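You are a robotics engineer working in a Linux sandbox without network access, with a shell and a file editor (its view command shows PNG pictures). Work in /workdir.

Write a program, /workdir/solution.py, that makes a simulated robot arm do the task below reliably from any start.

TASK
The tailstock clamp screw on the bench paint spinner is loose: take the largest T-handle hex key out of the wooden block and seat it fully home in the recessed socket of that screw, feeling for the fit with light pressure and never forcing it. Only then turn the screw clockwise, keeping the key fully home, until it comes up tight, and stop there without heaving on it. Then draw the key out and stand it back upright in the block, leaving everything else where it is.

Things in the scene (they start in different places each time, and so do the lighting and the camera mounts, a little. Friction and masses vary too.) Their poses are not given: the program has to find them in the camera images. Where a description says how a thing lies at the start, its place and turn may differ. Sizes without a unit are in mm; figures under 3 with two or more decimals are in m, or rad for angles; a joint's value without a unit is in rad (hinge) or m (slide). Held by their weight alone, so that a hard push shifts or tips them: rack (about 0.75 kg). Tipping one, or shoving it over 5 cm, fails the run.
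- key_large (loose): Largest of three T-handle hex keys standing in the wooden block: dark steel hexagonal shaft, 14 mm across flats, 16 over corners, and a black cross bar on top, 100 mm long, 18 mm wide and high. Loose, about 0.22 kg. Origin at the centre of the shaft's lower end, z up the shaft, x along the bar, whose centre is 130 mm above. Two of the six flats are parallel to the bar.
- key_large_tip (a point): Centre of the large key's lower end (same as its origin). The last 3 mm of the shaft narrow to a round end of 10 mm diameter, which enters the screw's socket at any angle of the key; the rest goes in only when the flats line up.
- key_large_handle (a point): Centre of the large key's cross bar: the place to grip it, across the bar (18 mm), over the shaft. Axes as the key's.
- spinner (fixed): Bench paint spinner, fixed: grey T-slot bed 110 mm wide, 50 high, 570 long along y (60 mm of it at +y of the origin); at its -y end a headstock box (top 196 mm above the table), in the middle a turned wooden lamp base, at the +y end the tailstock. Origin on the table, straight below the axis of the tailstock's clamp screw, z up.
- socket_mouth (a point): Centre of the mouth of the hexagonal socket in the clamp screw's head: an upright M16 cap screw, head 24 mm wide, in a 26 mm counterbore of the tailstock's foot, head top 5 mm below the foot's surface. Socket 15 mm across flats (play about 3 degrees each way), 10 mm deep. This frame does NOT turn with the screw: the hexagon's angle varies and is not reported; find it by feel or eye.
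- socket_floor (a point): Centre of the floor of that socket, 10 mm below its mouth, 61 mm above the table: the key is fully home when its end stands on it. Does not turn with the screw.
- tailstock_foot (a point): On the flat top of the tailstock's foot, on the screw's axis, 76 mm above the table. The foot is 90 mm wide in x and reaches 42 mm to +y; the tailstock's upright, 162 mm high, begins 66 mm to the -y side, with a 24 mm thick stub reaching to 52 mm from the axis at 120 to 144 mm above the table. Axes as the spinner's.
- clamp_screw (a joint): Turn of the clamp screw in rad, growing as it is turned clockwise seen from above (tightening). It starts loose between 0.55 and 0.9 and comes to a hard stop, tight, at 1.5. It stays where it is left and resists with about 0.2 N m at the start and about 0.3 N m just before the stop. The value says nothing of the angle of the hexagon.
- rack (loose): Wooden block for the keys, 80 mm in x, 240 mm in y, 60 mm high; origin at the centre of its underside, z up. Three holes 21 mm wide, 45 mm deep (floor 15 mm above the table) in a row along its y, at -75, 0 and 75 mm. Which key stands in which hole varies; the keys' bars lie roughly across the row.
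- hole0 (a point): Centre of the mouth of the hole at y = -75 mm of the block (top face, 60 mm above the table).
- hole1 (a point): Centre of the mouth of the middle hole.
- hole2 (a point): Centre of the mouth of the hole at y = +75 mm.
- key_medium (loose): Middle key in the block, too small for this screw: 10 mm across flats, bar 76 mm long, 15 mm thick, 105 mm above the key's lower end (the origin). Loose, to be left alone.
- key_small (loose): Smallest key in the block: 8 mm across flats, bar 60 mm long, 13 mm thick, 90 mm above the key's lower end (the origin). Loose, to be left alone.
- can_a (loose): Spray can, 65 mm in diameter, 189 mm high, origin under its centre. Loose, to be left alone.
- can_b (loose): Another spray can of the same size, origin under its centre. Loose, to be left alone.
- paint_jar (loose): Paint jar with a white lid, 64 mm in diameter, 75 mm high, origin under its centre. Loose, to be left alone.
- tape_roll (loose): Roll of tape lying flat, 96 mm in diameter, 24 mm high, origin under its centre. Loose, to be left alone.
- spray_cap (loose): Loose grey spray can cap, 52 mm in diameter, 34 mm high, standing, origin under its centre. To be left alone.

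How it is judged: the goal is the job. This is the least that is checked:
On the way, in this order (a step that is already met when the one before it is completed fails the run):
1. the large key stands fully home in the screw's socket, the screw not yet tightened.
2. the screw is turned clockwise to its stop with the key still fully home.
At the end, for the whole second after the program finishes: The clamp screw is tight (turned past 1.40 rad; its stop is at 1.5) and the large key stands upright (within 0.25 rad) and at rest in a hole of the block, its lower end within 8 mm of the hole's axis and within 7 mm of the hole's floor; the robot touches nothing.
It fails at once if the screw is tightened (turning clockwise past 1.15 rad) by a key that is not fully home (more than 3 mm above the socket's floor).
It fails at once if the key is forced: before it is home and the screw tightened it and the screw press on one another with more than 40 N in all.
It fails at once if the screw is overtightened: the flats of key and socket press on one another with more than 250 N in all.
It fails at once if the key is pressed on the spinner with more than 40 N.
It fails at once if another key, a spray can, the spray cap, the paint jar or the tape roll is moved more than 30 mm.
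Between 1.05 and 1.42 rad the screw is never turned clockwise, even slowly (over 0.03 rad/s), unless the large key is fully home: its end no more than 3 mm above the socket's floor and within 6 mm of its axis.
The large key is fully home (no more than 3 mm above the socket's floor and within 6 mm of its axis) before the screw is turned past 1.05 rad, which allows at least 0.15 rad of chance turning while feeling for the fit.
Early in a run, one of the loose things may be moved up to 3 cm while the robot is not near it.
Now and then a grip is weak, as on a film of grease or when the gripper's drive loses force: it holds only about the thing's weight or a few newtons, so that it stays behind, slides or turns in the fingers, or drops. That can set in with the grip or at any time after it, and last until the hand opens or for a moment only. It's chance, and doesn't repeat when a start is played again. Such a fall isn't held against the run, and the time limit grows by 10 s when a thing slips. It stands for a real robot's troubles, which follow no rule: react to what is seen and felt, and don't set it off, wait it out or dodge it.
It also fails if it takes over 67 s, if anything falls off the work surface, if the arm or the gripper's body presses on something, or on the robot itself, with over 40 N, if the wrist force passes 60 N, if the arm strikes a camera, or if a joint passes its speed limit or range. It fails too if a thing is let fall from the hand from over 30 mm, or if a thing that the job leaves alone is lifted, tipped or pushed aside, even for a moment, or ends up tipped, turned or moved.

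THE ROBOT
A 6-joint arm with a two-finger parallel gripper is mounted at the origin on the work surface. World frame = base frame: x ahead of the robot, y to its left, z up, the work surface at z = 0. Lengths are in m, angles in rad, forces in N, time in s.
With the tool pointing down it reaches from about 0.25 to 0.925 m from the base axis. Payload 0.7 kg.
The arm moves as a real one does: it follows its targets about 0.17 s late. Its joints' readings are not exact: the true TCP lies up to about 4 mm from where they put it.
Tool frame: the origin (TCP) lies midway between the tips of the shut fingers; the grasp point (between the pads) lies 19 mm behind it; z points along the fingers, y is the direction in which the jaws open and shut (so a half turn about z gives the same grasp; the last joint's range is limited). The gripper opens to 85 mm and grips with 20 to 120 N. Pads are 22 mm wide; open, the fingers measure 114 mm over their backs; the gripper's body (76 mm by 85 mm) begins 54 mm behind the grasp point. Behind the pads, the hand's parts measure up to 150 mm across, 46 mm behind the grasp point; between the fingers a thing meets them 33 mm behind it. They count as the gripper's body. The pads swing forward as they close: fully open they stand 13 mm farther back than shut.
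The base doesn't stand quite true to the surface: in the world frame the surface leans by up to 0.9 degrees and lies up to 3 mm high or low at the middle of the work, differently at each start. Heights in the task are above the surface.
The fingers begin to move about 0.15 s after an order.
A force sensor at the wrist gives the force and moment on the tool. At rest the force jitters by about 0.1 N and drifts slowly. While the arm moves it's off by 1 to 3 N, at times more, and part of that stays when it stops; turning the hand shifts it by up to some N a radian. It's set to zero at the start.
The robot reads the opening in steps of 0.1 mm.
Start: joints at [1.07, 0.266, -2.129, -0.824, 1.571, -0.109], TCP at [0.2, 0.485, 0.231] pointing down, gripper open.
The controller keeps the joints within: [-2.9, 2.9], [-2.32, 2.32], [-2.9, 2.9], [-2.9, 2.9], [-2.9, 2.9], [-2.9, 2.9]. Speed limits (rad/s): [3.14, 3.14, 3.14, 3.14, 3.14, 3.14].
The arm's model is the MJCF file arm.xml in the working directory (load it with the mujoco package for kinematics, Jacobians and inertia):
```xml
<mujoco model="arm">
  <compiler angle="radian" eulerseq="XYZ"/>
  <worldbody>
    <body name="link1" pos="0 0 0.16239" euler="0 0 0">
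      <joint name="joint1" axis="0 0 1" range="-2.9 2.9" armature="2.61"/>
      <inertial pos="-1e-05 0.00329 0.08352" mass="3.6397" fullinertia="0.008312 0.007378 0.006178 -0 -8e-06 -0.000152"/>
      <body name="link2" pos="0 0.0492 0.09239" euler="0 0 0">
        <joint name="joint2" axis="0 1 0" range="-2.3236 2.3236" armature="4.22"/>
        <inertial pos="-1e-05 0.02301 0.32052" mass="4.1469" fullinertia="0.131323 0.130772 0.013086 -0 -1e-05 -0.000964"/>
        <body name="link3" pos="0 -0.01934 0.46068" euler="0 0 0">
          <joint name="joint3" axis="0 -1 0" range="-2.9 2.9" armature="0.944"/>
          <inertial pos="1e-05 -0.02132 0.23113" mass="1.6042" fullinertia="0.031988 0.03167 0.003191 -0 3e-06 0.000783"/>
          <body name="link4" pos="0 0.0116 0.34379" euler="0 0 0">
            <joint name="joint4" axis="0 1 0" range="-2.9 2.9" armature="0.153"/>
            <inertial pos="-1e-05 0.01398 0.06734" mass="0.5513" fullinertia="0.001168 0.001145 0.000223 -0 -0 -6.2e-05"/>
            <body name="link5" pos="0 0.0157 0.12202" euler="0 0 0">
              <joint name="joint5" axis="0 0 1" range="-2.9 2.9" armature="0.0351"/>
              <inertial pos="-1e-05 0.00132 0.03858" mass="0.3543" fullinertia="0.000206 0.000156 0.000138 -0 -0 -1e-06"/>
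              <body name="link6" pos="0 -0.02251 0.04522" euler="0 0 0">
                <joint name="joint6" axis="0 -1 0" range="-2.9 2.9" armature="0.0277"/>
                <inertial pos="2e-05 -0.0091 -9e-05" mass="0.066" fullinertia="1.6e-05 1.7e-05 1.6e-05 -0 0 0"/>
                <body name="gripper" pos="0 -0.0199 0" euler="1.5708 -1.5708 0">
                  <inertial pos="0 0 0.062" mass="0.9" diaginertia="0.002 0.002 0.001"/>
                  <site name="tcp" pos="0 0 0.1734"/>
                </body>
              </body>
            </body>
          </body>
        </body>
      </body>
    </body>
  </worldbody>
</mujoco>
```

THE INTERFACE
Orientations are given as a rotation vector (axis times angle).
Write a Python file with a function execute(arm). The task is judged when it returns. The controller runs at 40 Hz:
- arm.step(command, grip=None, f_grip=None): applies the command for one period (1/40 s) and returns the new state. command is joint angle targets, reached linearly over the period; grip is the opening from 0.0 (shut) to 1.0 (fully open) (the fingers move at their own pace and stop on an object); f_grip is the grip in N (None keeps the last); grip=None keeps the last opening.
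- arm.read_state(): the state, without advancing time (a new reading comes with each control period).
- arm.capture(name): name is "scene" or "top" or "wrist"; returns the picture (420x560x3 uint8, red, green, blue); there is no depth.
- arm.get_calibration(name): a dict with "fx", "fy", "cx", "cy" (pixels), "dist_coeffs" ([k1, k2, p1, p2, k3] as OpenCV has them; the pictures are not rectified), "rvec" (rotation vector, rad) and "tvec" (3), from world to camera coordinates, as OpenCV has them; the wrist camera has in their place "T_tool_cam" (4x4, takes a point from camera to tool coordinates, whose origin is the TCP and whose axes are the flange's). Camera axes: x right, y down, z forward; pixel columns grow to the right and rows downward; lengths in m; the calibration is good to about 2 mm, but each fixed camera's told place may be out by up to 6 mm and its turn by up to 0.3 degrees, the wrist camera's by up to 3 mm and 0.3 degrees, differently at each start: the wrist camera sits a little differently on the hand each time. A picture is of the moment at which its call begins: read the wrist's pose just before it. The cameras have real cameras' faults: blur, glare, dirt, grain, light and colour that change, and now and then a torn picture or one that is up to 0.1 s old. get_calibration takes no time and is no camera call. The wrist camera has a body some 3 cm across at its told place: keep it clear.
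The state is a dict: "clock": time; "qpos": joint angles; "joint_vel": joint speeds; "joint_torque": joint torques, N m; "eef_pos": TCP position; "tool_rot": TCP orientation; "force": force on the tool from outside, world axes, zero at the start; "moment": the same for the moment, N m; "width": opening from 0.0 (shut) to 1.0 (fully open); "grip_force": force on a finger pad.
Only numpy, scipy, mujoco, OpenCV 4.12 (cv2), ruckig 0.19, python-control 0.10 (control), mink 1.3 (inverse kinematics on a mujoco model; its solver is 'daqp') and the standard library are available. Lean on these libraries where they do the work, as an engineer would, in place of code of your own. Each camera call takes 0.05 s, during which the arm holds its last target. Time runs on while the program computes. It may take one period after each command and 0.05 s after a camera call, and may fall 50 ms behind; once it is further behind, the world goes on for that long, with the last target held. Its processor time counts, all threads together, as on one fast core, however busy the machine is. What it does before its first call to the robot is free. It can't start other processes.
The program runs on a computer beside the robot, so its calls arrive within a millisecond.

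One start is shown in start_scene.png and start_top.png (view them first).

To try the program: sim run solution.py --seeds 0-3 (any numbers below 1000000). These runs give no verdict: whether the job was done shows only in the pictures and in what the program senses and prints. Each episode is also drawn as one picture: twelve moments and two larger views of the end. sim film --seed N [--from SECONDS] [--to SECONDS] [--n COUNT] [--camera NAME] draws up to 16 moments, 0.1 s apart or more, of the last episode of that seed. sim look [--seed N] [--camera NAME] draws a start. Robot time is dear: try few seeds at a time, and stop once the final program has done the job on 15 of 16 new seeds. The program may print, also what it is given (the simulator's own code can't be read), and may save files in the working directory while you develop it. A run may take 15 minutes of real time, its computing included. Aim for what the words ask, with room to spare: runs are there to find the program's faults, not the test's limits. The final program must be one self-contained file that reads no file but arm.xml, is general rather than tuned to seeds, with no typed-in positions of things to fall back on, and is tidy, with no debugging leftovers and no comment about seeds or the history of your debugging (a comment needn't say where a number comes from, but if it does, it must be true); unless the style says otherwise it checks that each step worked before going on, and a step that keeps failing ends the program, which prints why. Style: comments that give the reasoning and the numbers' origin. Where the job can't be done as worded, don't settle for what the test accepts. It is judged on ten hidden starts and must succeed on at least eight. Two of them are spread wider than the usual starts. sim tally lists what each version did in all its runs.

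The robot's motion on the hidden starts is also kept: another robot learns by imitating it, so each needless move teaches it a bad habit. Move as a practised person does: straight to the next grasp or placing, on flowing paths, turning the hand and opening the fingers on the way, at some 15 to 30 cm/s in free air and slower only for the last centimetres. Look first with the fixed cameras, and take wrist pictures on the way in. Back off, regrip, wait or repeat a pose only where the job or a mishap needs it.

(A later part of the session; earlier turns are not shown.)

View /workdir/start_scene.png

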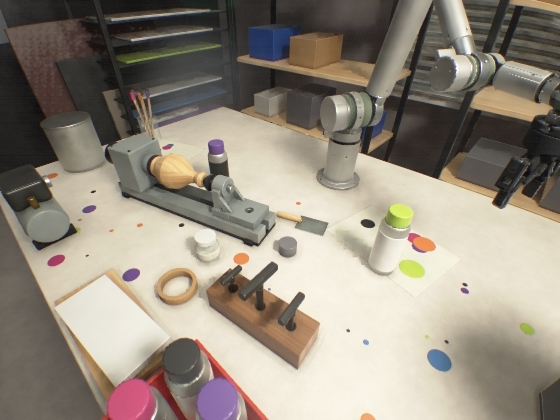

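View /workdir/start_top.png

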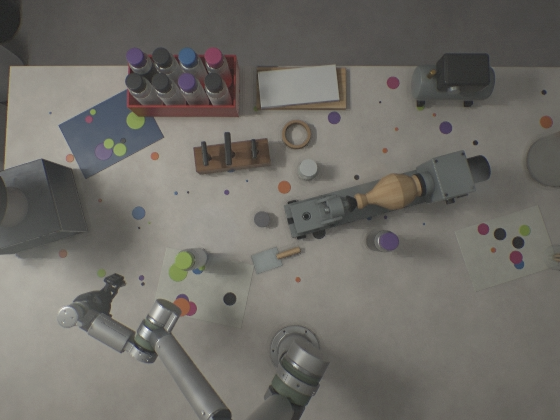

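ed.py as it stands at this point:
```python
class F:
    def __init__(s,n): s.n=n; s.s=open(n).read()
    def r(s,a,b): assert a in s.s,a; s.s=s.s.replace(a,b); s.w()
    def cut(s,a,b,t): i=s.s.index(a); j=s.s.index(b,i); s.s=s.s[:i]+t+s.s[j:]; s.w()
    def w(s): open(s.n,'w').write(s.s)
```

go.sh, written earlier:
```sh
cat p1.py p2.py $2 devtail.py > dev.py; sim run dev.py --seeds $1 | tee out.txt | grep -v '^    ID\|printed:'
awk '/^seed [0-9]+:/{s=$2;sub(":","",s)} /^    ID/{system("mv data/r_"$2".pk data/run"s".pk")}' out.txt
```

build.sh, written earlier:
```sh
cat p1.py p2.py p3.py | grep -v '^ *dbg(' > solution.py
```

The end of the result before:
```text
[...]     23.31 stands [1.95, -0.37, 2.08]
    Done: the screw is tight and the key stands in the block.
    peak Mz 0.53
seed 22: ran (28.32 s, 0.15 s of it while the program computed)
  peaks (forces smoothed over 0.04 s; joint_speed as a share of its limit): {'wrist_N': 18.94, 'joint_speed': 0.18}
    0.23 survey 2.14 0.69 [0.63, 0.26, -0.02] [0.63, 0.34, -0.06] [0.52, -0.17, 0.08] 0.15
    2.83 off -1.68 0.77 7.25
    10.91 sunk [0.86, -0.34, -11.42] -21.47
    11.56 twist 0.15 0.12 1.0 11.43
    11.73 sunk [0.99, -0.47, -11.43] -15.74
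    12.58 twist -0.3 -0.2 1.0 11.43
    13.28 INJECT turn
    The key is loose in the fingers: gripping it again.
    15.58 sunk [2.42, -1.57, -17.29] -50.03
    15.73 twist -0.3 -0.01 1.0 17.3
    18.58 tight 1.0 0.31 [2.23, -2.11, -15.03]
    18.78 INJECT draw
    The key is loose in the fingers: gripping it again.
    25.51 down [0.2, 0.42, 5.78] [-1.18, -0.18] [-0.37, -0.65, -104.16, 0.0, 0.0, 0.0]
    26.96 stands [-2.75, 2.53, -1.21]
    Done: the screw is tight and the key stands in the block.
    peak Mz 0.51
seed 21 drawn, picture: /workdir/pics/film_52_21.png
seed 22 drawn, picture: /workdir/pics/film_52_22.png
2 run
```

```bash
cd /workdir && sim run solution.py --seeds 200-203
```

```text
seed 200: ran (22.08 s, 0.06 s of it while the program computed)
  peaks (forces smoothed over 0.04 s; joint_speed as a share of its limit): {'wrist_N': 12.19, 'joint_speed': 0.25}
  printed:
    Done: the screw is tight and the key stands in the block.
seed 201: ran (22.29 s, 0.07 s of it while the program computed)
  peaks (forces smoothed over 0.04 s; joint_speed as a share of its limit): {'wrist_N': 19.41, 'joint_speed': 0.28}
  printed:
    Done: the screw is tight and the key stands in the block.
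seed 202: ran (25.78 s, 0.06 s of it while the program computed)
  peaks (forces smoothed over 0.04 s; joint_speed as a share of its limit): {'wrist_N': 8.08, 'joint_speed': 0.21}
  printed:
    Stopped: the screw is tight, but the key is not seen standing in its hole
seed 203: ran (21.73 s, 0.06 s of it while the program computed)
  peaks (forces smoothed over 0.04 s; joint_speed as a share of its limit): {'wrist_N': 13.31, 'joint_speed': 0.2}
  printed:
    Done: the screw is tight and the key stands in the block.
seed 200 drawn, picture: /workdir/pics/film_56_200.png
seed 201 drawn, picture: /workdir/pics/film_56_201.png
seed 202 drawn, picture: /workdir/pics/film_56_202.png
seed 203 drawn, picture: /workdir/pics/film_56_203.png
4 run
```

View /workdir/pics/film_56_202.png

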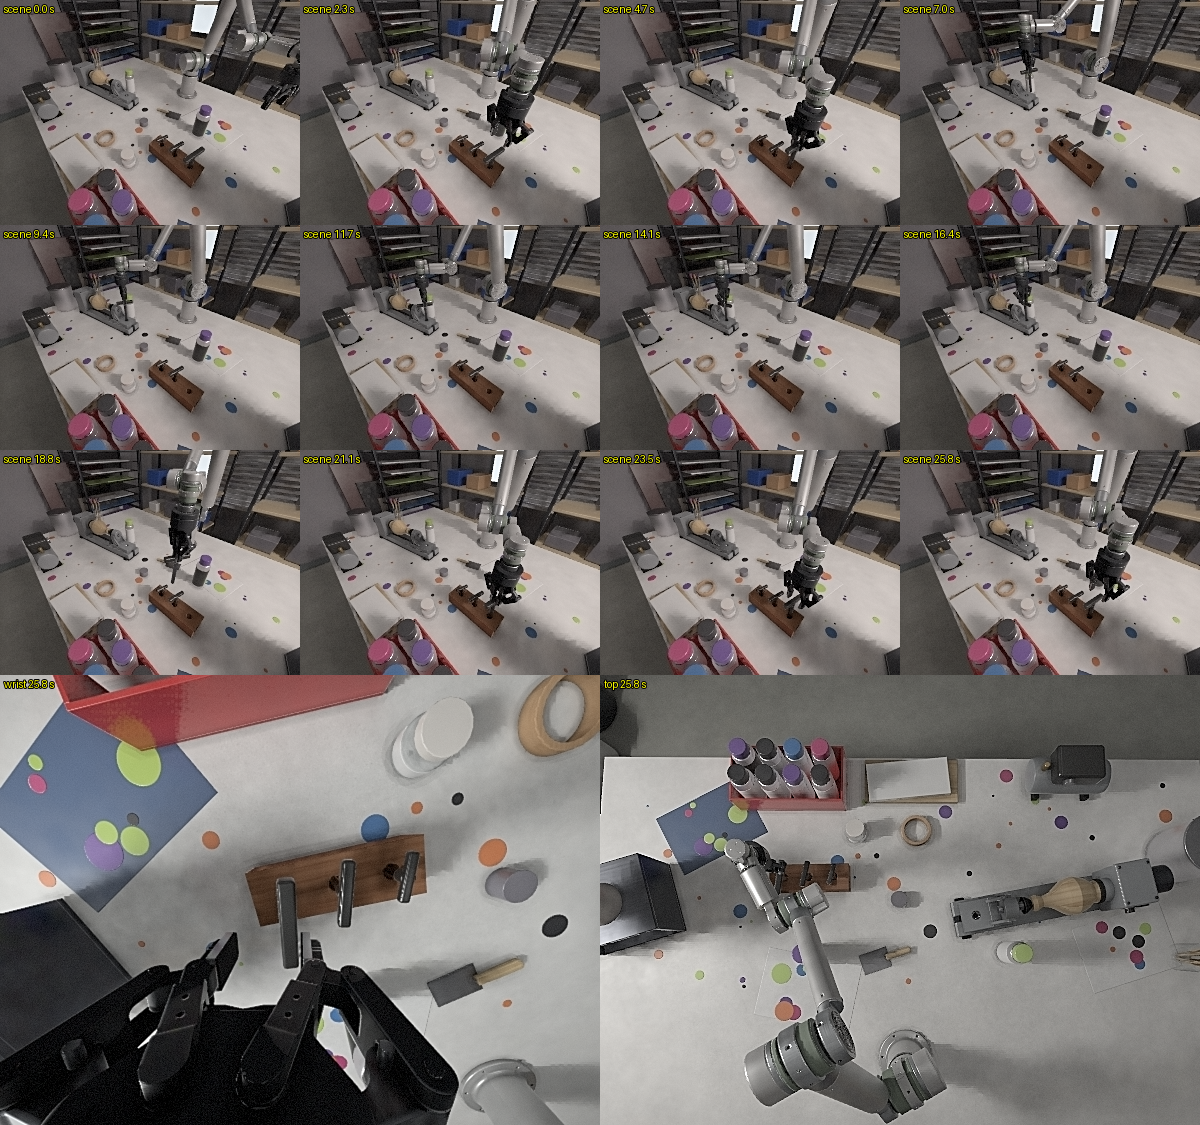

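```bash
cd /workdir && sh go.sh 202
```

```text
seed 202: ran (26.97 s, 0.09 s of it while the program computed)
  peaks (forces smoothed over 0.04 s; joint_speed as a share of its limit): {'wrist_N': 18.67, 'joint_speed': 0.21}
    0.15 survey 2.13 0.74 [0.54, 0.29, 0.02] [0.55, 0.37, -0.17] [0.43, -0.21, 0.08] 0.15
    2.42 off -1.62 -3.65 17.36
    7.78 tri [428.13, -210.22, 74.65] 78.36 10.0 10.0 hex 0.06 hold [-2.18, 1.04, -117.12, 0.0, 0.0, 0.0] 6.0
    10.45 sunk [0.63, -0.55, -8.6] -23.5
    11.22 twist 0.15 0.15 0.0 10.6
    11.78 sunk [-0.16, -0.46, -11.59] -14.89
    12.20 twist -0.3 -0.07 0.0 13.67
    13.05 sunk [0.12, -1.01, -17.83] -18.68
    13.97 twist -0.3 -0.19 1.0 17.86
    17.30 tight 0.95 0.31 [-0.92, -2.04, -15.03]
    24.15 down [0.18, 0.23, -5.24] [-1.42, -0.26] [-2.32, 1.02, -116.9, 0.0, 0.0, 0.0]
    25.57 stands [1.85, -1.65, -1.22]
    Done: the screw is tight and the key stands in the block.
    peak Mz 0.55
seed 202 drawn, picture: /workdir/pics/film_57_202.png
1 run
```

```bash
cd /workdir && cat devtail.py lib.py pl.py
```

```text

import pickle
_ex=execute; _A=None
def dbg(tag,*a):
    t=_A.read_state()['clock']; _A.msgs.append((t,tag,a))
    if tag not in ('hold','open','sight','rack'):
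        print('%.2f'%t,tag,*[x if isinstance(x,str) else np.round(np.array(x,float),2).tolist() for x in a])
class Log:
    def __init__(s,a): s.a=a; s.log=[]; s.pics=[]; s.msgs=[]; s.get_calibration=a.get_calibration; s.read_state=a.read_state
    def step(s,q,*a):
        st=s.a.step(q,*a); s.log.append((q,a,st)); return st
    def capture(s,n):
        st=s.a.read_state(); im=s.a.capture(n); s.pics.append((n,st,im)); return im
def execute(arm):
    global _A
    _A=Log(arm); cal={n:arm.get_calibration(n) for n in ('top','scene','wrist')}
    try: _ex(_A)
    finally:
        i=int(abs(cal['top']['tvec'][0])*1e9)%100000; print('ID',i)
        print('peak Mz %.2f'%max([x[2]['moment'][2] for x in _A.log]+[0]))
        pickle.dump((cal,_A.log,_A.pics[:85],_A.msgs),open(f'data/r_{i}.pk','wb'))
from t6 import *
exec(open('p2.py').read()+open('p3.py').read())
def dbg(*a): pass
def load(s):
    c,l,p,m=pickle.load(open(f'data/run{s}.pk','rb'))
    class A:
        i=0
        get_calibration=lambda s,n:c[n]
        read_state=lambda s:p[s.i][1]
        capture=lambda s,n:p[s.i][2]
    a=A(); r=Robot(a); r.calibrate_mount(); V=[]
    for a.i,(n,st,im) in enumerate(p):
        if n=='wrist':
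            v=r.wrist_view(); v.t=st['clock']; v.st=st; V.append(v)
    return c,l,p,m,V
def crop(v,pts=(),c=(280,240),h=65,k=4):
    o=np.array(c).astype(int)-h; im=cv2.resize(gam(cv2.getRectSubPix(v.image.astype('u1'),(2*h+1,2*h+1),tuple(map(float,o+h)))),None,fx=k,fy=k,interpolation=cv2.INTER_CUBIC)
    for u in (v.project(pts) if len(pts) else ()): cv2.circle(im,tuple(((u-o+.5)*k).astype(int).tolist()),1,(0,0,255),-1)
    return im
from t6 import *; import sys
c,l,p,m=pickle.load(open(f'data/run{sys.argv[1]}.pk','rb')); a,b=map(float,sys.argv[2:4])
l=[x for x in l if a<x[2]['clock']<b]; g=lambda k:np.array([x[2][k] for x in l]); P=np.array([pose_of(handT(x[2])@matrix(IDEAL_HOLD)) for x in l])
plot(g('clock'),[('xy',np.clip((P[:,:2]-np.median(P[:,:2],0))*1e3,-6,6)),('z',np.minimum(P[:,2]*1e3,90)),('yaw',P[:,3]),('F',g('force')),('Mxy',g('moment')[:,:2]),('Mz',g('moment')[:,2]),('w',np.minimum(g('width')*85,22)),('gf',g('grip_force'))],H=140,W=1500)
if len(sys.argv)>4:
  for t,tag,x in m:
    if tag in sys.argv[4]: print('%.2f'%t,tag,*[np.round(np.array(y,float),2).tolist() for y in x])
```

```bash
cd /workdir && python pl.py 202 0 27 hold,sight,rack; cat > q.py <<'EOF'
from lib import *
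c,l,p,m,V=load(202)
print([round(v.t,2) for v in V])
EOF
python q.py
```

View /workdir/m.png

```text
1.52 rack [544.66, 294.29, 19.09] 0.77
1.52 sight [542.01, 369.75, 15.05, -124.84] 0.52 1.11
1.68 rack [545.03, 294.08, 24.26] 0.78
1.68 sight [546.93, 366.78, 17.58, -188.5] 0.84 1.12
1.82 rack [545.14, 293.92, 23.0] 0.82
1.82 sight [547.59, 366.49, 20.8, -192.18] 0.93 1.09
1.98 rack [546.39, 294.19, 19.31] 0.68
1.98 sight [547.2, 365.85, 24.21, -198.08] 0.85 1.08
2.12 rack [547.27, 294.84, 19.99] 0.64
2.12 sight [544.04, 367.15, 16.54, -181.5] 0.92 1.09
2.27 rack [547.54, 295.33, 19.5] 0.68
2.27 sight [544.16, 367.16, 16.41, -183.7] 0.97 1.09
2.42 rack [548.01, 295.42, 18.98] 0.66
2.42 sight [544.31, 367.11, 17.15, -186.43] 0.93 1.1
6.03 hold [-1.63, 0.76, -116.21, -1.45, -0.4, 7.11] 0.92 0.55
6.17 hold [-2.08, 1.04, -116.99, -1.17, 13.76, 8.5] 0.97 0.53
6.33 hold [-2.18, 1.02, -117.12, -1.05, 14.58, 8.15] 0.97 0.57
6.47 hold [-1.81, 0.59, -116.89, 0.32, 13.22, 4.24] 0.88 0.03
6.62 hold [-2.07, 0.91, -117.29, -0.58, -3.68, 7.26] 0.89 0.52
6.78 hold [-2.2, 0.88, -117.33, -0.8, 0.94, 7.23] 0.92 0.53
6.92 hold [-2.52, 0.67, -117.32, -0.76, 16.47, 5.59] 0.79 0.59
7.08 hold [-2.35, 1.04, -117.25, -0.48, 16.06, 8.23] 1.0 0.63
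19.02 hold [-2.4, 0.95, -116.9, -0.86, 16.81, 7.53] 1.0 0.59
19.18 hold [-2.32, 1.02, -116.84, -0.84, 16.16, 8.13] 1.0 0.59
19.32 hold [-2.14, 0.87, -116.83, -0.61, 15.62, 6.75] 0.99 0.54
19.48 hold [11.56, -0.55, -119.82, -0.49, -93.73, -3.0] 0.71 0.11
19.62 hold [-2.0, 0.42, -116.67, 0.74, 12.45, 2.76] 0.85 0.03
19.77 hold [-2.32, 1.03, -117.44, -0.6, 15.23, 8.2] 1.0 0.56
19.93 hold [-2.35, 1.06, -117.8, -1.09, 2.03, 8.51] 0.75 0.55
20.07 hold [-2.31, 0.94, -117.58, -0.89, -3.36, 7.4] 0.88 0.49
20.38 rack [541.85, 291.38, 36.41] 0.77
20.52 rack [542.44, 293.75, 38.38] 0.82
20.68 rack [543.75, 295.42, 37.95] 0.81
25.57 rack [546.45, 293.91, 32.96] 0.68
25.57 sight [544.73, 365.2, 16.14, -189.85] 0.92 1.12
[0.0, 1.48, 1.62, 1.77, 1.93, 2.08, 2.23, 2.38, 3.65, 4.03, 4.22, 4.42, 4.62, 4.78, 4.92, 5.08, 5.22, 5.38, 5.53, 5.67, 5.83, 5.97, 6.12, 6.28, 6.42, 6.58, 6.72, 6.88, 7.03, 7.17, 7.33, 7.47, 7.62, 8.32, 10.1, 12.88, 17.5, 17.82, 18.02, 18.23, 18.38, 18.52, 18.68, 18.82, 18.98, 19.12, 19.27, 19.43, 19.57, 19.73, 19.88, 20.02, 20.18, 20.32, 20.48, 20.62, 20.77, 20.93, 21.07, 21.23, 21.38, 21.52, 25.52]
```

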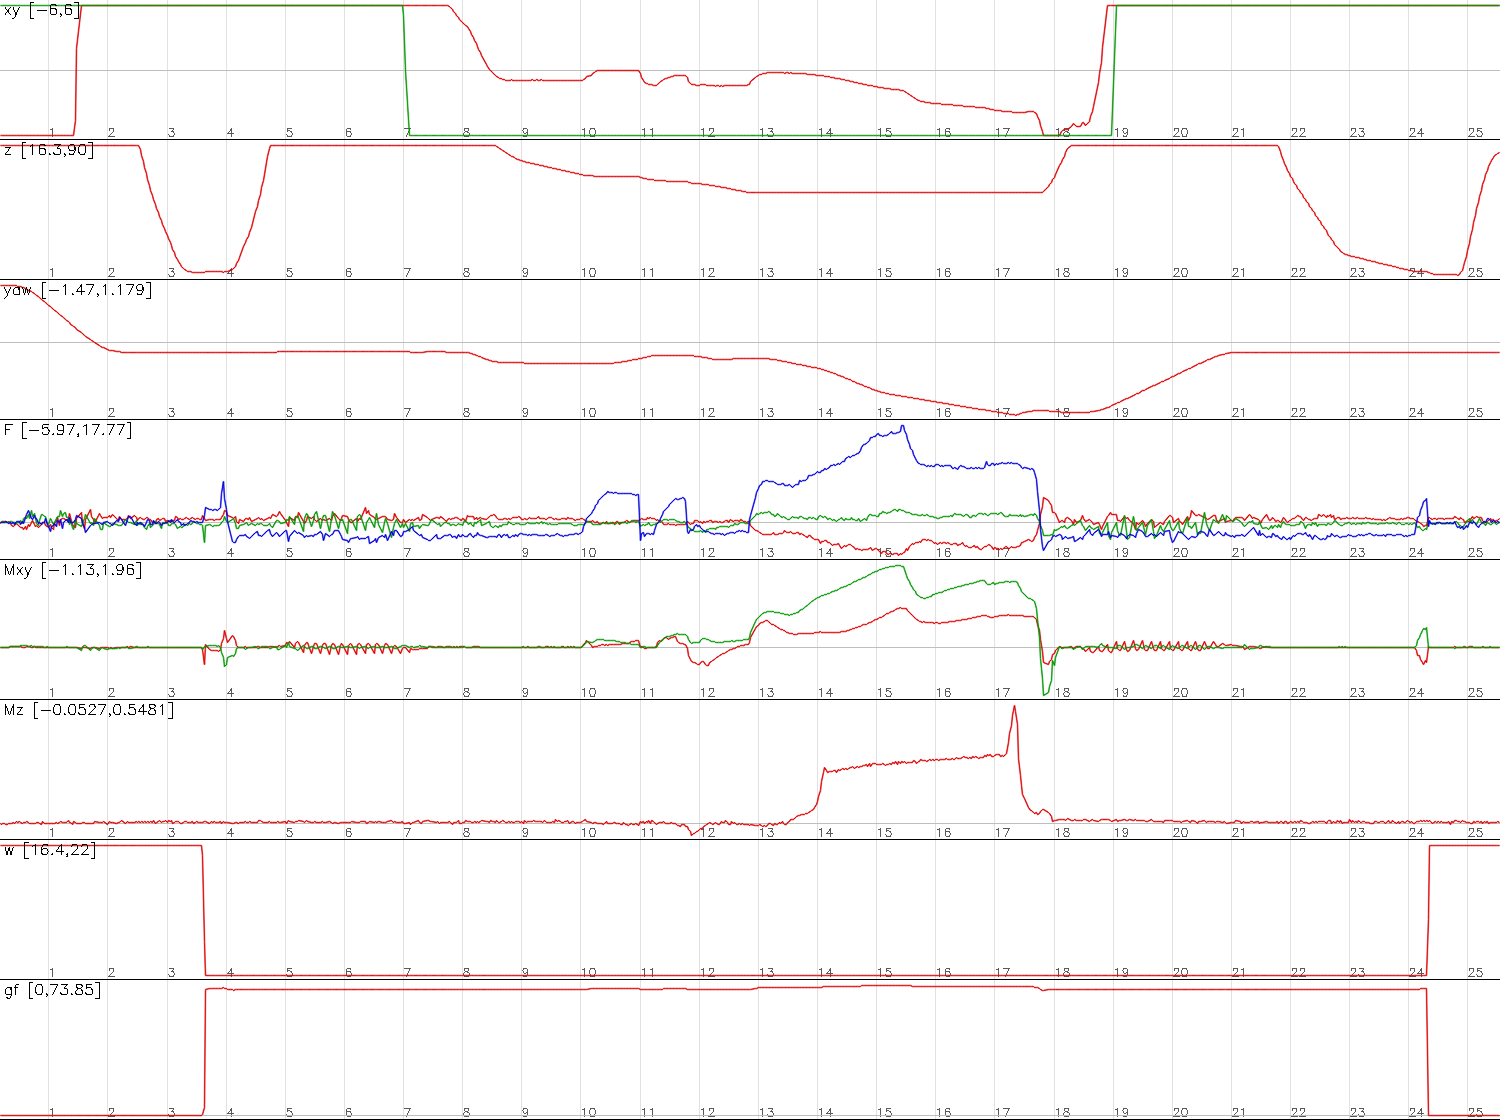

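```bash
cd /workdir && cat > q.py <<'EOF'
from lib import *
for s in (13,107,119,127,123,21,22,202):
    c,l,p,m,V=load(s)
    told=TOOL_TO_HAND@c['wrist']['T_tool_cam']
    w=[x[2]['width']*85 for x in l if 6<x[2]['clock']<7]
    print(s,(V[1].in_hand.T-told)[:3,3].round(4)*1e3,np.median(w).round(1),[np.round(x[8][:3],1) for t,g,x in m if g=='tri'] if 0 else [np.round(x[7][:3],1) for t,g,x in m if g=='tri'],[round(x[3],1) for t,g,x in m if g=='twist'][-1:],[x[0].round(1) for t,g,x in m if g=='down'])
pads = [grid([-0.011, 0.011], [side * 0.0425, side * 0.05], [0.013, 0.05]) for side in (-1, 1)]
v=V[0].in_hand; pts,_=outline(v,np.eye(4),pads,[])
ims=[crop(v,pts,v.project(pads[0]).mean(0)),crop(v,pts,v.project(pads[1]).mean(0))]
v=[x for x in V if abs(x.t-7.03)<.02][0].in_hand; T=matrix(np.array([-2.35, 1.04, -117.25, -0.48, 16.06, 8.23])/1e3)
pts,_=outline(v,T,[BAR,SHAFT],[]); ims.append(crop(v,apply(T,pts)))
v=V[-1]; T=matrix(np.array([544.73, 365.2, 16.14, -189.85,0,0])/1e3); pts,_=outline(v,T,[BAR],[]); ims.append(crop(v,apply(T,pts)))
v=V[4]; T=matrix(np.array([547.2, 365.85, 24.21, -198.08,0,0])/1e3); pts,_=outline(v,T,[BAR],[]); ims.append(crop(v,apply(T,pts),v.project(apply(T,pts)).mean(0)))
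ims.append(crop(V[-1]))
cv2.imwrite('m.png',np.vstack([np.hstack(ims[:3]),np.hstack(ims[3:])]))
EOF
python q.py
```

View /workdir/m.png

```text
13 [ 0.8  1.4 -0.8] 16.7 [array([  -1.2,    0.3, -112.4])] [np.float64(16.1)] [array([ 0.3,  0.2, -0.5])]
107 [0.8 0.6 1. ] 16.8 [array([  -1.2,   -0.4, -111.2])] [np.float64(11.2)] [array([0.2, 0.2, 0.6])]
119 [ 3.5  0.4 -0.8] 16.7 [array([   0.7,    0. , -110.4])] [np.float64(13.9)] [array([ 0.3,  0.1, -0.4]), array([ 0.3, -0. , -0.6]), array([0.4, 0. , 0.3])]
127 [ 1.7 -1.   1.3] 16.7 [array([   1. ,    0.4, -111.9])] [np.float64(13.4)] [array([0.1, 0.4, 0.2])]
123 [ 1.2 -0.5 -0.9] 16.8 [array([  -0.4,    1. , -110.7])] [np.float64(14.6)] [array([0.2, 0.4, 0.6])]
21 [-0.2 -0.  -0.3] 16.6 [array([  -3.7,    0.3, -113.5])] [np.float64(15.1)] [array([ 0.6,  0.2, -2.3])]
22 [1.8 0.3 0.9] 16.8 [array([  -0.7,    0.1, -110.5])] [np.float64(17.3)] [array([0.2, 0.4, 5.8])]
202 [ 3.  -1.5  1.2] 16.4 [array([  -2.2,    1. , -117.1])] [np.float64(17.9)] [array([ 0.2,  0.2, -5.2])]
```

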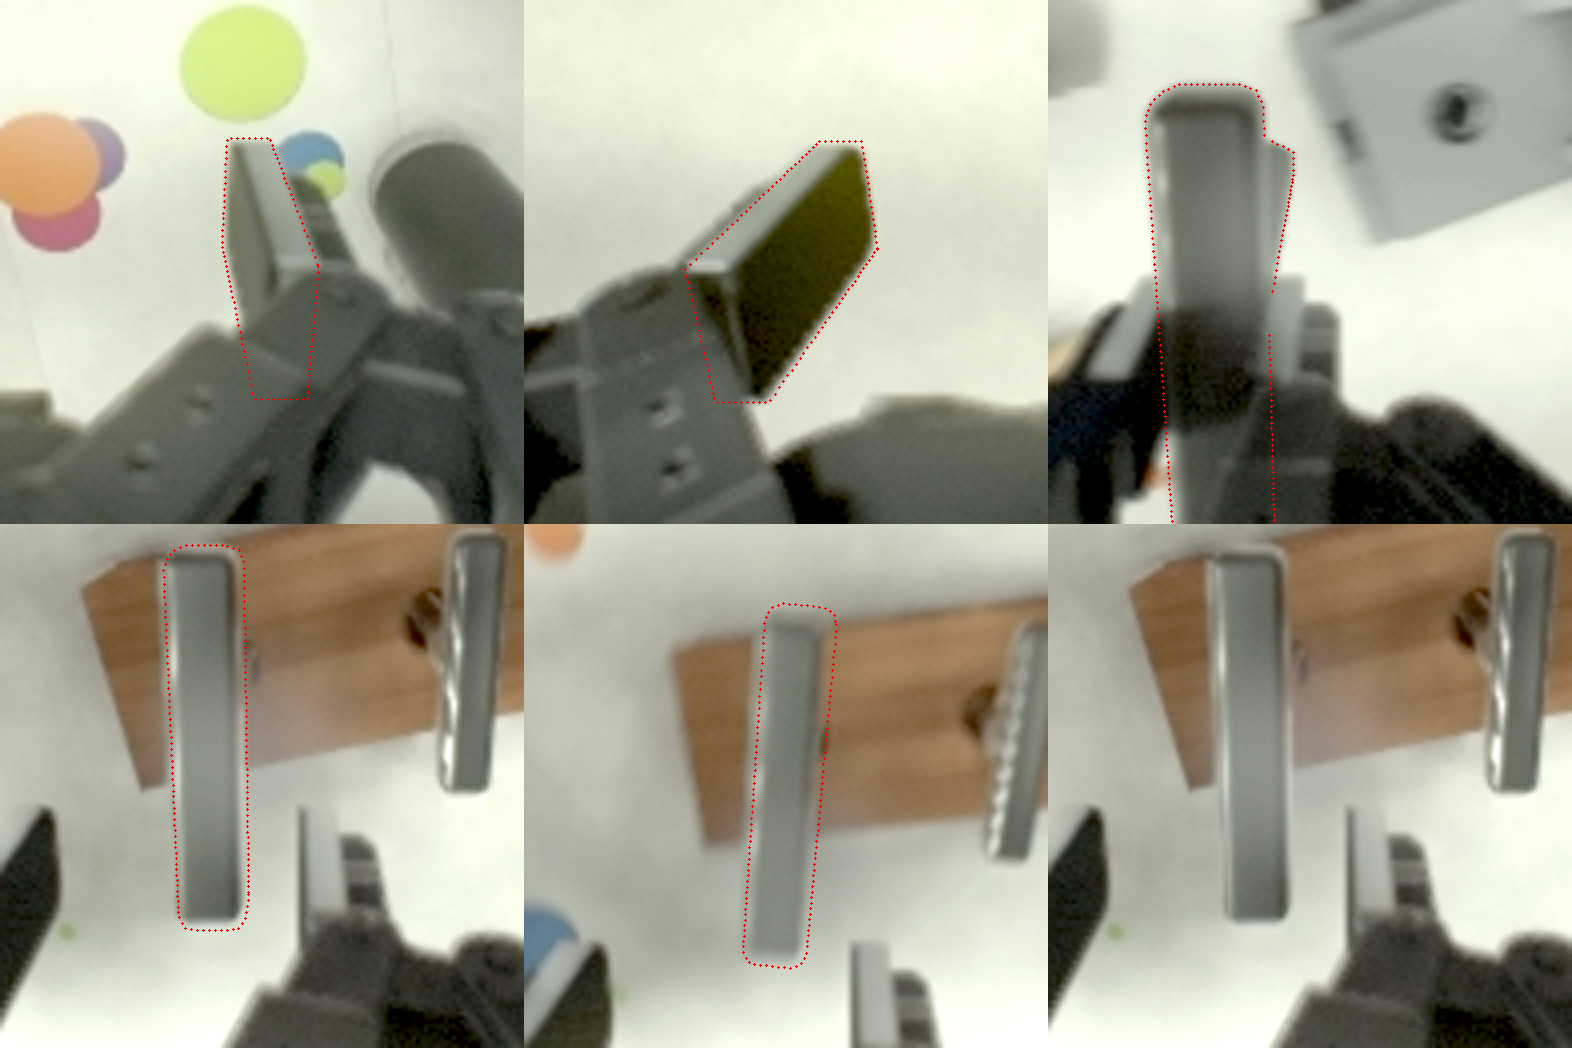

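```bash
cd /workdir && cat > q.py <<'EOF'
from lib import *
c,l,p,m,V=load(202); rng=np.random.default_rng(0)
for v in (V[-1],V[7],V[4]):
  covers=[apply(v.hand,f) for f in OPEN_FINGERS]
  print(find_bar(v,[holes_of(np.array([.5464,.2939,.033]))[2]],-.19,.145,covers))
  for i in range(12):
    d=rng.normal(0,.003,2); g=upright([.5447+d[0],.366+d[1],.015],-.19+rng.normal(0,.02))
    k,q=fit_outline(v,[BAR],g,[0.01, 0.01, 0.005, 0.2, 0, 0],covers=covers); print((d*1e3).round(1),(k[:4]*1e3).round(1),round(q,2))
EOF
python q.py; sim film --seed 202 --from 23 --to 26.9 --n 6 --camera scene | tail -1
```

```text
(array([ 0.54,  0.37, -0.19]), np.float32(1.1178702))
[ 0.4 -0.4] [ 544.8  365.2   16.2 -189.7] 0.91
[ 0.3 -1.6] [ 544.8  365.2   16.2 -189.6] 0.92
[3.9 2.8] [ 544.8  365.2   16.3 -189.7] 0.91
[-3.8 -1.9] [ 544.7  365.2   16.2 -189.8] 0.92
[-7.  -0.7] [ 544.7  365.2   16.1 -189.8] 0.92
[-2.2 -1.6] [ 544.8  365.2   16.2 -189.7] 0.92
[1.2 3.1] [ 544.8  365.2   16.2 -189.8] 0.91
[ 4.1 -2. ] [ 544.8  365.2   16.2 -189.8] 0.92
[2.7 0.3] [ 544.8  365.2   16.2 -189.7] 0.91
[-2.8 -1.4] [ 544.8  365.2   16.2 -189.7] 0.92
[-3.  -0.6] [ 544.8  365.2   16.1 -189.8] 0.92
[1.6 0.6] [ 544.8  365.2   16.2 -189.5] 0.91
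(array([ 0.54,  0.37, -0.2 ]), np.float32(1.0984741))
[-2.  -0.4] [ 544.3  367.1   17.  -186.3] 0.93
[ 4.5 -3.8] [ 552.5  364.5   29.  -209.5] 0.55
[4.  2.3] [ 552.4  364.5   28.7 -213.9] 0.52
[-0.9  4.4] [ 544.3  367.1   17.2 -186.2] 0.94
[5.4 3.9] [ 552.2  364.5   28.6 -213.4] 0.54
[-3.6 -0. ] [ 544.3  367.1   17.1 -186.3] 0.94
[-3.9  1.2] [ 544.3  367.1   17.  -186.2] 0.93
[ 2.1 -3.6] [ 552.3  364.5   28.6 -213.6] 0.51
[-1.3 -3.5] [ 544.3  367.1   17.1 -186.4] 0.94
[-1.5  1. ] [ 544.4  367.1   17.1 -186.2] 0.94
[4.8 4. ] [ 552.1  364.5   28.4 -213.7] 0.53
[-6.6  0.2] [ 544.3  367.1   17.  -186.3] 0.93
(array([ 0.54,  0.37, -0.18]), np.float32(1.0760841))
[ 3.  -1.9] [ 547.2  365.8   24.7 -198.1] 0.88
[-4. -2.] [ 547.1  365.9   24.7 -197.4] 0.88
[0.1 6. ] [ 547.1  365.9   24.1 -199.4] 0.86
[-1.9 -1.1] [ 547.1  365.9   24.2 -199.4] 0.86
[-3.8  1.9] [ 547.1  365.9   24.3 -199. ] 0.86
[ 3.9 -2.3] [ 547.2  365.8   24.6 -197.8] 0.88
[-0.9  4.7] [ 547.1  365.8   24.3 -200. ] 0.86
[-2.2  0.7] [ 547.1  365.9   24.3 -198.9] 0.86
[ 0.5 -1.8] [ 547.1  365.8   24.1 -199.4] 0.86
[-4.2  1.5] [ 547.1  365.8   24.2 -199.4] 0.86
[-0.5 -3.2] [ 547.2  365.8   24.2 -199.1] 0.86
[-3.8 -2.1] [ 547.1  365.8   24.1 -198.9] 0.86
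picture: /workdir/pics/part_3_202.png
```

```bash
cd /workdir && cat > q.py <<'EOF'
import pickle,glob,numpy as np
for f in sorted(glob.glob('data/run*.pk')):
    try: c,l,p,m=pickle.load(open(f,'rb'))
    except Exception: continue
    off=[(t,x) for t,g,x in m if g=='off']; dn=[x for t,g,x in m if g=='down']
    if not off or not dn or len(off[0][1])<3: continue
    print(f,'true %.1f'%(off[0][1][2]+dn[0][0][2]),'used %.1f'%off[0][1][2],[(round(float(x[0][2])),round(float(x[1]),2)) for t,g,x in m if g=='sight' and t<=off[0][0]], 'tri',[ (round(float(x[0][2]),1),round(float(x[1]),1)) for t,g,x in m if g=='tri'][:1])
EOF
python q.py
```

```text
data/run0.pk true 12.2 used 14.8 [(17, 0.91), (7, 0.42), (13, 0.93), (21, 0.88), (14, 0.8), (15, 0.89)] tri [(72.8, 75.8)]
data/run107.pk true 10.5 used 9.9 [(10, 0.7), (12, 0.84), (10, 0.86), (10, 0.93), (11, 0.98), (8, 0.96), (8, 0.97)] tri [(69.0, 70.9)]
data/run119.pk true 12.4 used 12.8 [(11, 0.79), (13, 0.91), (10, 0.27), (13, 0.31), (11, 0.89), (23, 0.38), (22, 0.41), (19, 0.35), (27, 0.78), (13, 0.9), (13, 0.85)] tri [(72.3, 73.8)]
data/run12.pk true 12.6 used 14.1 [(16, 0.69), (19, 0.55), (14, 0.91), (24, 0.51), (14, 0.99), (13, 0.98), (13, 0.98), (14, 1.0)] tri [(74.8, 75.1)]
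data/run123.pk true 16.0 used 15.4 [(19, 0.64), (15, 0.68), (14, 0.31), (15, 0.93), (16, 0.88), (15, 0.89), (16, 0.96)] tri [(73.1, 76.4)]
data/run127.pk true 10.3 used 10.1 [(10, 0.68), (16, 0.42), (20, 0.92), (10, 0.68), (9, 0.95), (10, 0.96), (10, 0.95)] tri [(69.5, 71.1)]
data/run13.pk true 12.9 used 13.3 [(6, 0.28), (15, 0.88), (14, 0.84), (12, 0.45), (14, 0.81), (13, 0.85), (12, 0.84), (12, 0.9)] tri [(72.6, 74.3)]
data/run14.pk true 12.6 used 12.6 [(12, 0.79), (15, 0.72), (13, 0.87), (16, 0.87), (13, 0.95), (12, 1.0), (13, 1.0)] tri [(73.3, 73.6)]
data/run15.pk true 12.6 used 13.3 [(19, 0.67), (10, 0.66), (12, 0.74), (16, 0.99), (14, 0.94), (13, 0.95), (13, 0.93)] tri [(71.1, 74.3)]
data/run16.pk true 15.0 used 15.4 [(17, 0.75), (13, 0.7), (17, 0.87), (17, 0.99), (15, 0.96), (14, 0.95), (15, 0.95)] tri [(76.5, 76.4)]
data/run17.pk true 15.4 used 13.9 [(11, 0.81), (17, 0.87), (23, 0.86), (19, 0.46), (14, 0.92), (14, 0.95), (14, 0.98), (13, 0.94)] tri [(73.4, 74.9)]
data/run18.pk true 15.4 used 14.6 [(16, 0.76), (15, 0.73), (16, 0.67), (14, 0.73), (14, 0.92), (14, 1.0), (15, 1.0)] tri [(75.1, 75.6)]
data/run19.pk true 15.7 used 12.9 [(7, 0.77), (4, 0.78), (12, 0.91), (17, 0.97), (13, 0.96), (13, 0.96), (13, 1.0)] tri [(71.9, 73.9)]
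data/run20.pk true 13.1 used 14.3 [(15, 0.76), (16, 0.79), (14, 0.8), (17, 0.76), (11, 0.84), (11, 0.83), (11, 0.89)] tri [(74.3, 75.3)]
data/run202.pk true 12.1 used 17.4 [(15, 0.52), (18, 0.84), (21, 0.93), (24, 0.85), (17, 0.92), (16, 0.97), (17, 0.93)] tri [(74.7, 78.4)]
data/run21.pk true 12.3 used 14.6 [(13, 0.85), (16, 0.74), (13, 0.92), (15, 0.93), (15, 0.88), (14, 0.93), (16, 0.92)] tri [(74.9, 75.6)]
data/run22.pk true 13.0 used 7.3 [(9, 0.89), (9, 0.92), (7, 0.99), (11, 0.96), (7, 0.95), (7, 0.95), (7, 0.95)] tri [(69.1, 68.3)]
data/run3.pk true 10.1 used 15.3 [(16, 0.68), (20, 0.85), (15, 0.84), (16, 0.81), (14, 0.79), (12, 0.81), (7, 0.85)] tri [(72.5, 76.3)]
data/run4.pk true 12.2 used 13.9 [(15, 0.79), (18, 0.85), (14, 0.87), (17, 0.8), (12, 0.85), (12, 0.86), (12, 0.87)] tri [(74.4, 74.9)]
data/run5.pk true 16.8 used 15.2 [(15, 0.8), (5, 0.9), (7, 1.0), (16, 0.98), (14, 0.96), (16, 0.96), (15, 0.99)] tri [(73.6, 76.2)]
data/run6.pk true 39.0 used 14.1 [(14, 0.73), (19, 0.89), (6, 0.92), (16, 0.88), (14, 0.91), (14, 0.93), (14, 0.88)] tri [(77.5, 75.1)]
data/run7.pk true 19.7 used 17.4 [(23, 0.78), (20, 0.81), (22, 0.89), (33, 0.74), (17, 0.93), (17, 0.94), (17, 0.95), (17, 0.95)] tri [(78.8, 78.4)]
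data/run8.pk true 14.2 used 14.8 [(11, 0.64), (22, 0.89), (24, 0.48), (17, 0.8), (15, 0.94), (15, 0.94), (15, 0.91)] tri [(80.7, 75.8)]
data/run9.pk true 12.2 used 13.8 [(20, 0.77), (12, 0.85), (14, 0.74), (14, 0.81), (12, 0.79), (15, 0.81), (18, 0.81)] tri [(77.2, 74.8)]
```

```bash
cd /workdir && cat > e_z.py <<'EOF'
from ed import F
c=F('p3.py')
c.r("""        return key if quality > 0.55 and abs(key[2] - floor) < 0.015 else None
""","""        if quality < 0.55 or abs(key[2] - floor) > 0.02:
            return None
        # The height comes from the bar's apparent size, which glare can spoil by 10 mm. Heights
        # found by touch lay within 5 mm of the expected one, so the reading counts only in part.
        height = floor + BAR_HEIGHT + np.clip(0.7 * (key[2] - floor), -0.004, 0.003)
        return upright(at_height(view, key[:3] + BAR_HEIGHT * UP, height) - BAR_HEIGHT * UP, key[3])
""")
c.r("""            key = self.sight_key()
            if key is not None and abs(key[2] - self.rest[2]) < 0.01:
                dbg('stands', (key - self.rest)[:3] * 1e3)
""","""            if self.sight_key() is not None:
""")
c.r("self.key_now()[2] < self.rest[2] - 0.009","self.key_now()[2] < self.rest[2] - 0.012")
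c.r("""        for _ in range(80):
            if self.feel()[2] > 2.5""","""        for _ in range(100):
            if self.feel()[2] > 2.5""")
EOF
python e_z.py && sh build.sh && sh go.sh 202
```

```text
seed 202: ran (26.37 s, 0.07 s of it while the program computed)
  peaks (forces smoothed over 0.04 s; joint_speed as a share of its limit): {'wrist_N': 19.21, 'joint_speed': 0.21}
    0.15 survey 2.13 0.74 [0.54, 0.29, 0.02] [0.55, 0.37, -0.17] [0.43, -0.21, 0.08] 0.15
    2.42 off -1.83 -3.7 16.68
    7.78 tri [427.99, -210.18, 74.17] 77.68 10.0 10.0 hex 0.05 hold [-2.54, 1.14, -116.22, 0.0, 0.0, 0.0] 6.0
    11.45 rub 1.0 7.77 [-1.9, -2.23, -9.29]
    13.03 sunk [0.46, -1.29, -17.14] -25.33
    13.45 twist -0.3 -0.06 1.0 17.17
    16.80 tight 0.95 0.31 [-0.74, -2.09, -15.02]
    23.57 down [0.16, 0.39, -4.37] [-1.65, -0.13] [-2.58, 1.17, -116.03, 0.0, 0.0, 0.0]
    Done: the screw is tight and the key stands in the block.
    peak Mz 0.53
seed 202 drawn, picture: /workdir/pics/film_58_202.png
1 run
```

```bash
cd /workdir && sim run solution.py --seeds 204-207 | grep -v printed:
```

```text
seed 204: ran (21.87 s, 0.05 s of it while the program computed)
  peaks (forces smoothed over 0.04 s; joint_speed as a share of its limit): {'wrist_N': 10.32, 'joint_speed': 0.19}
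    Done: the screw is tight and the key stands in the block.
seed 205: ran (22.7 s, 0.05 s of it while the program computed)
  peaks (forces smoothed over 0.04 s; joint_speed as a share of its limit): {'wrist_N': 20.98, 'joint_speed': 0.19}
    Done: the screw is tight and the key stands in the block.
seed 206: ran (22.85 s)
  peaks (forces smoothed over 0.04 s; joint_speed as a share of its limit): {'wrist_N': 11.26, 'joint_speed': 0.16}
    Done: the screw is tight and the key stands in the block.
seed 207: ran (22.48 s, 0.06 s of it while the program computed)
  peaks (forces smoothed over 0.04 s; joint_speed as a share of its limit): {'wrist_N': 12.43, 'joint_speed': 0.25}
    Done: the screw is tight and the key stands in the block.
seed 204 drawn, picture: /workdir/pics/film_62_204.png
seed 205 drawn, picture: /workdir/pics/film_62_205.png
seed 206 drawn, picture: /workdir/pics/film_62_206.png
seed 207 drawn, picture: /workdir/pics/film_62_207.png
4 run
```

```bash
cd /workdir && sim run solution.py --seeds 208-211 | grep -v printed:
```

View /workdir/pics/film_62_205.png

```text
seed 208: ran (30.75 s, 0.05 s of it while the program computed)
  peaks (forces smoothed over 0.04 s; joint_speed as a share of its limit): {'wrist_N': 17.09, 'joint_speed': 0.22}
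    Done: the screw is tight and the key stands in the block.
seed 209: ran (24.22 s, 0.12 s of it while the program computed)
  peaks (forces smoothed over 0.04 s; joint_speed as a share of its limit): {'wrist_N': 14.87, 'joint_speed': 0.23}
    Done: the screw is tight and the key stands in the block.
seed 210: ran (22.89 s, 0.07 s of it while the program computed)
  peaks (forces smoothed over 0.04 s; joint_speed as a share of its limit): {'wrist_N': 11.78, 'joint_speed': 0.2}
    Done: the screw is tight and the key stands in the block.
seed 211: ran (27.37 s)
  peaks (forces smoothed over 0.04 s; joint_speed as a share of its limit): {'wrist_N': 13.06, 'joint_speed': 0.2}
    The key is loose in the fingers: gripping it again.
    The key is loose in the fingers: gripping it again.
    Done: the screw is tight and the key stands in the block.
seed 208 drawn, picture: /workdir/pics/film_66_208.png
seed 209 drawn, picture: /workdir/pics/film_66_209.png
seed 210 drawn, picture: /workdir/pics/film_66_210.png
seed 211 drawn, picture: /workdir/pics/film_66_211.png
4 run
```

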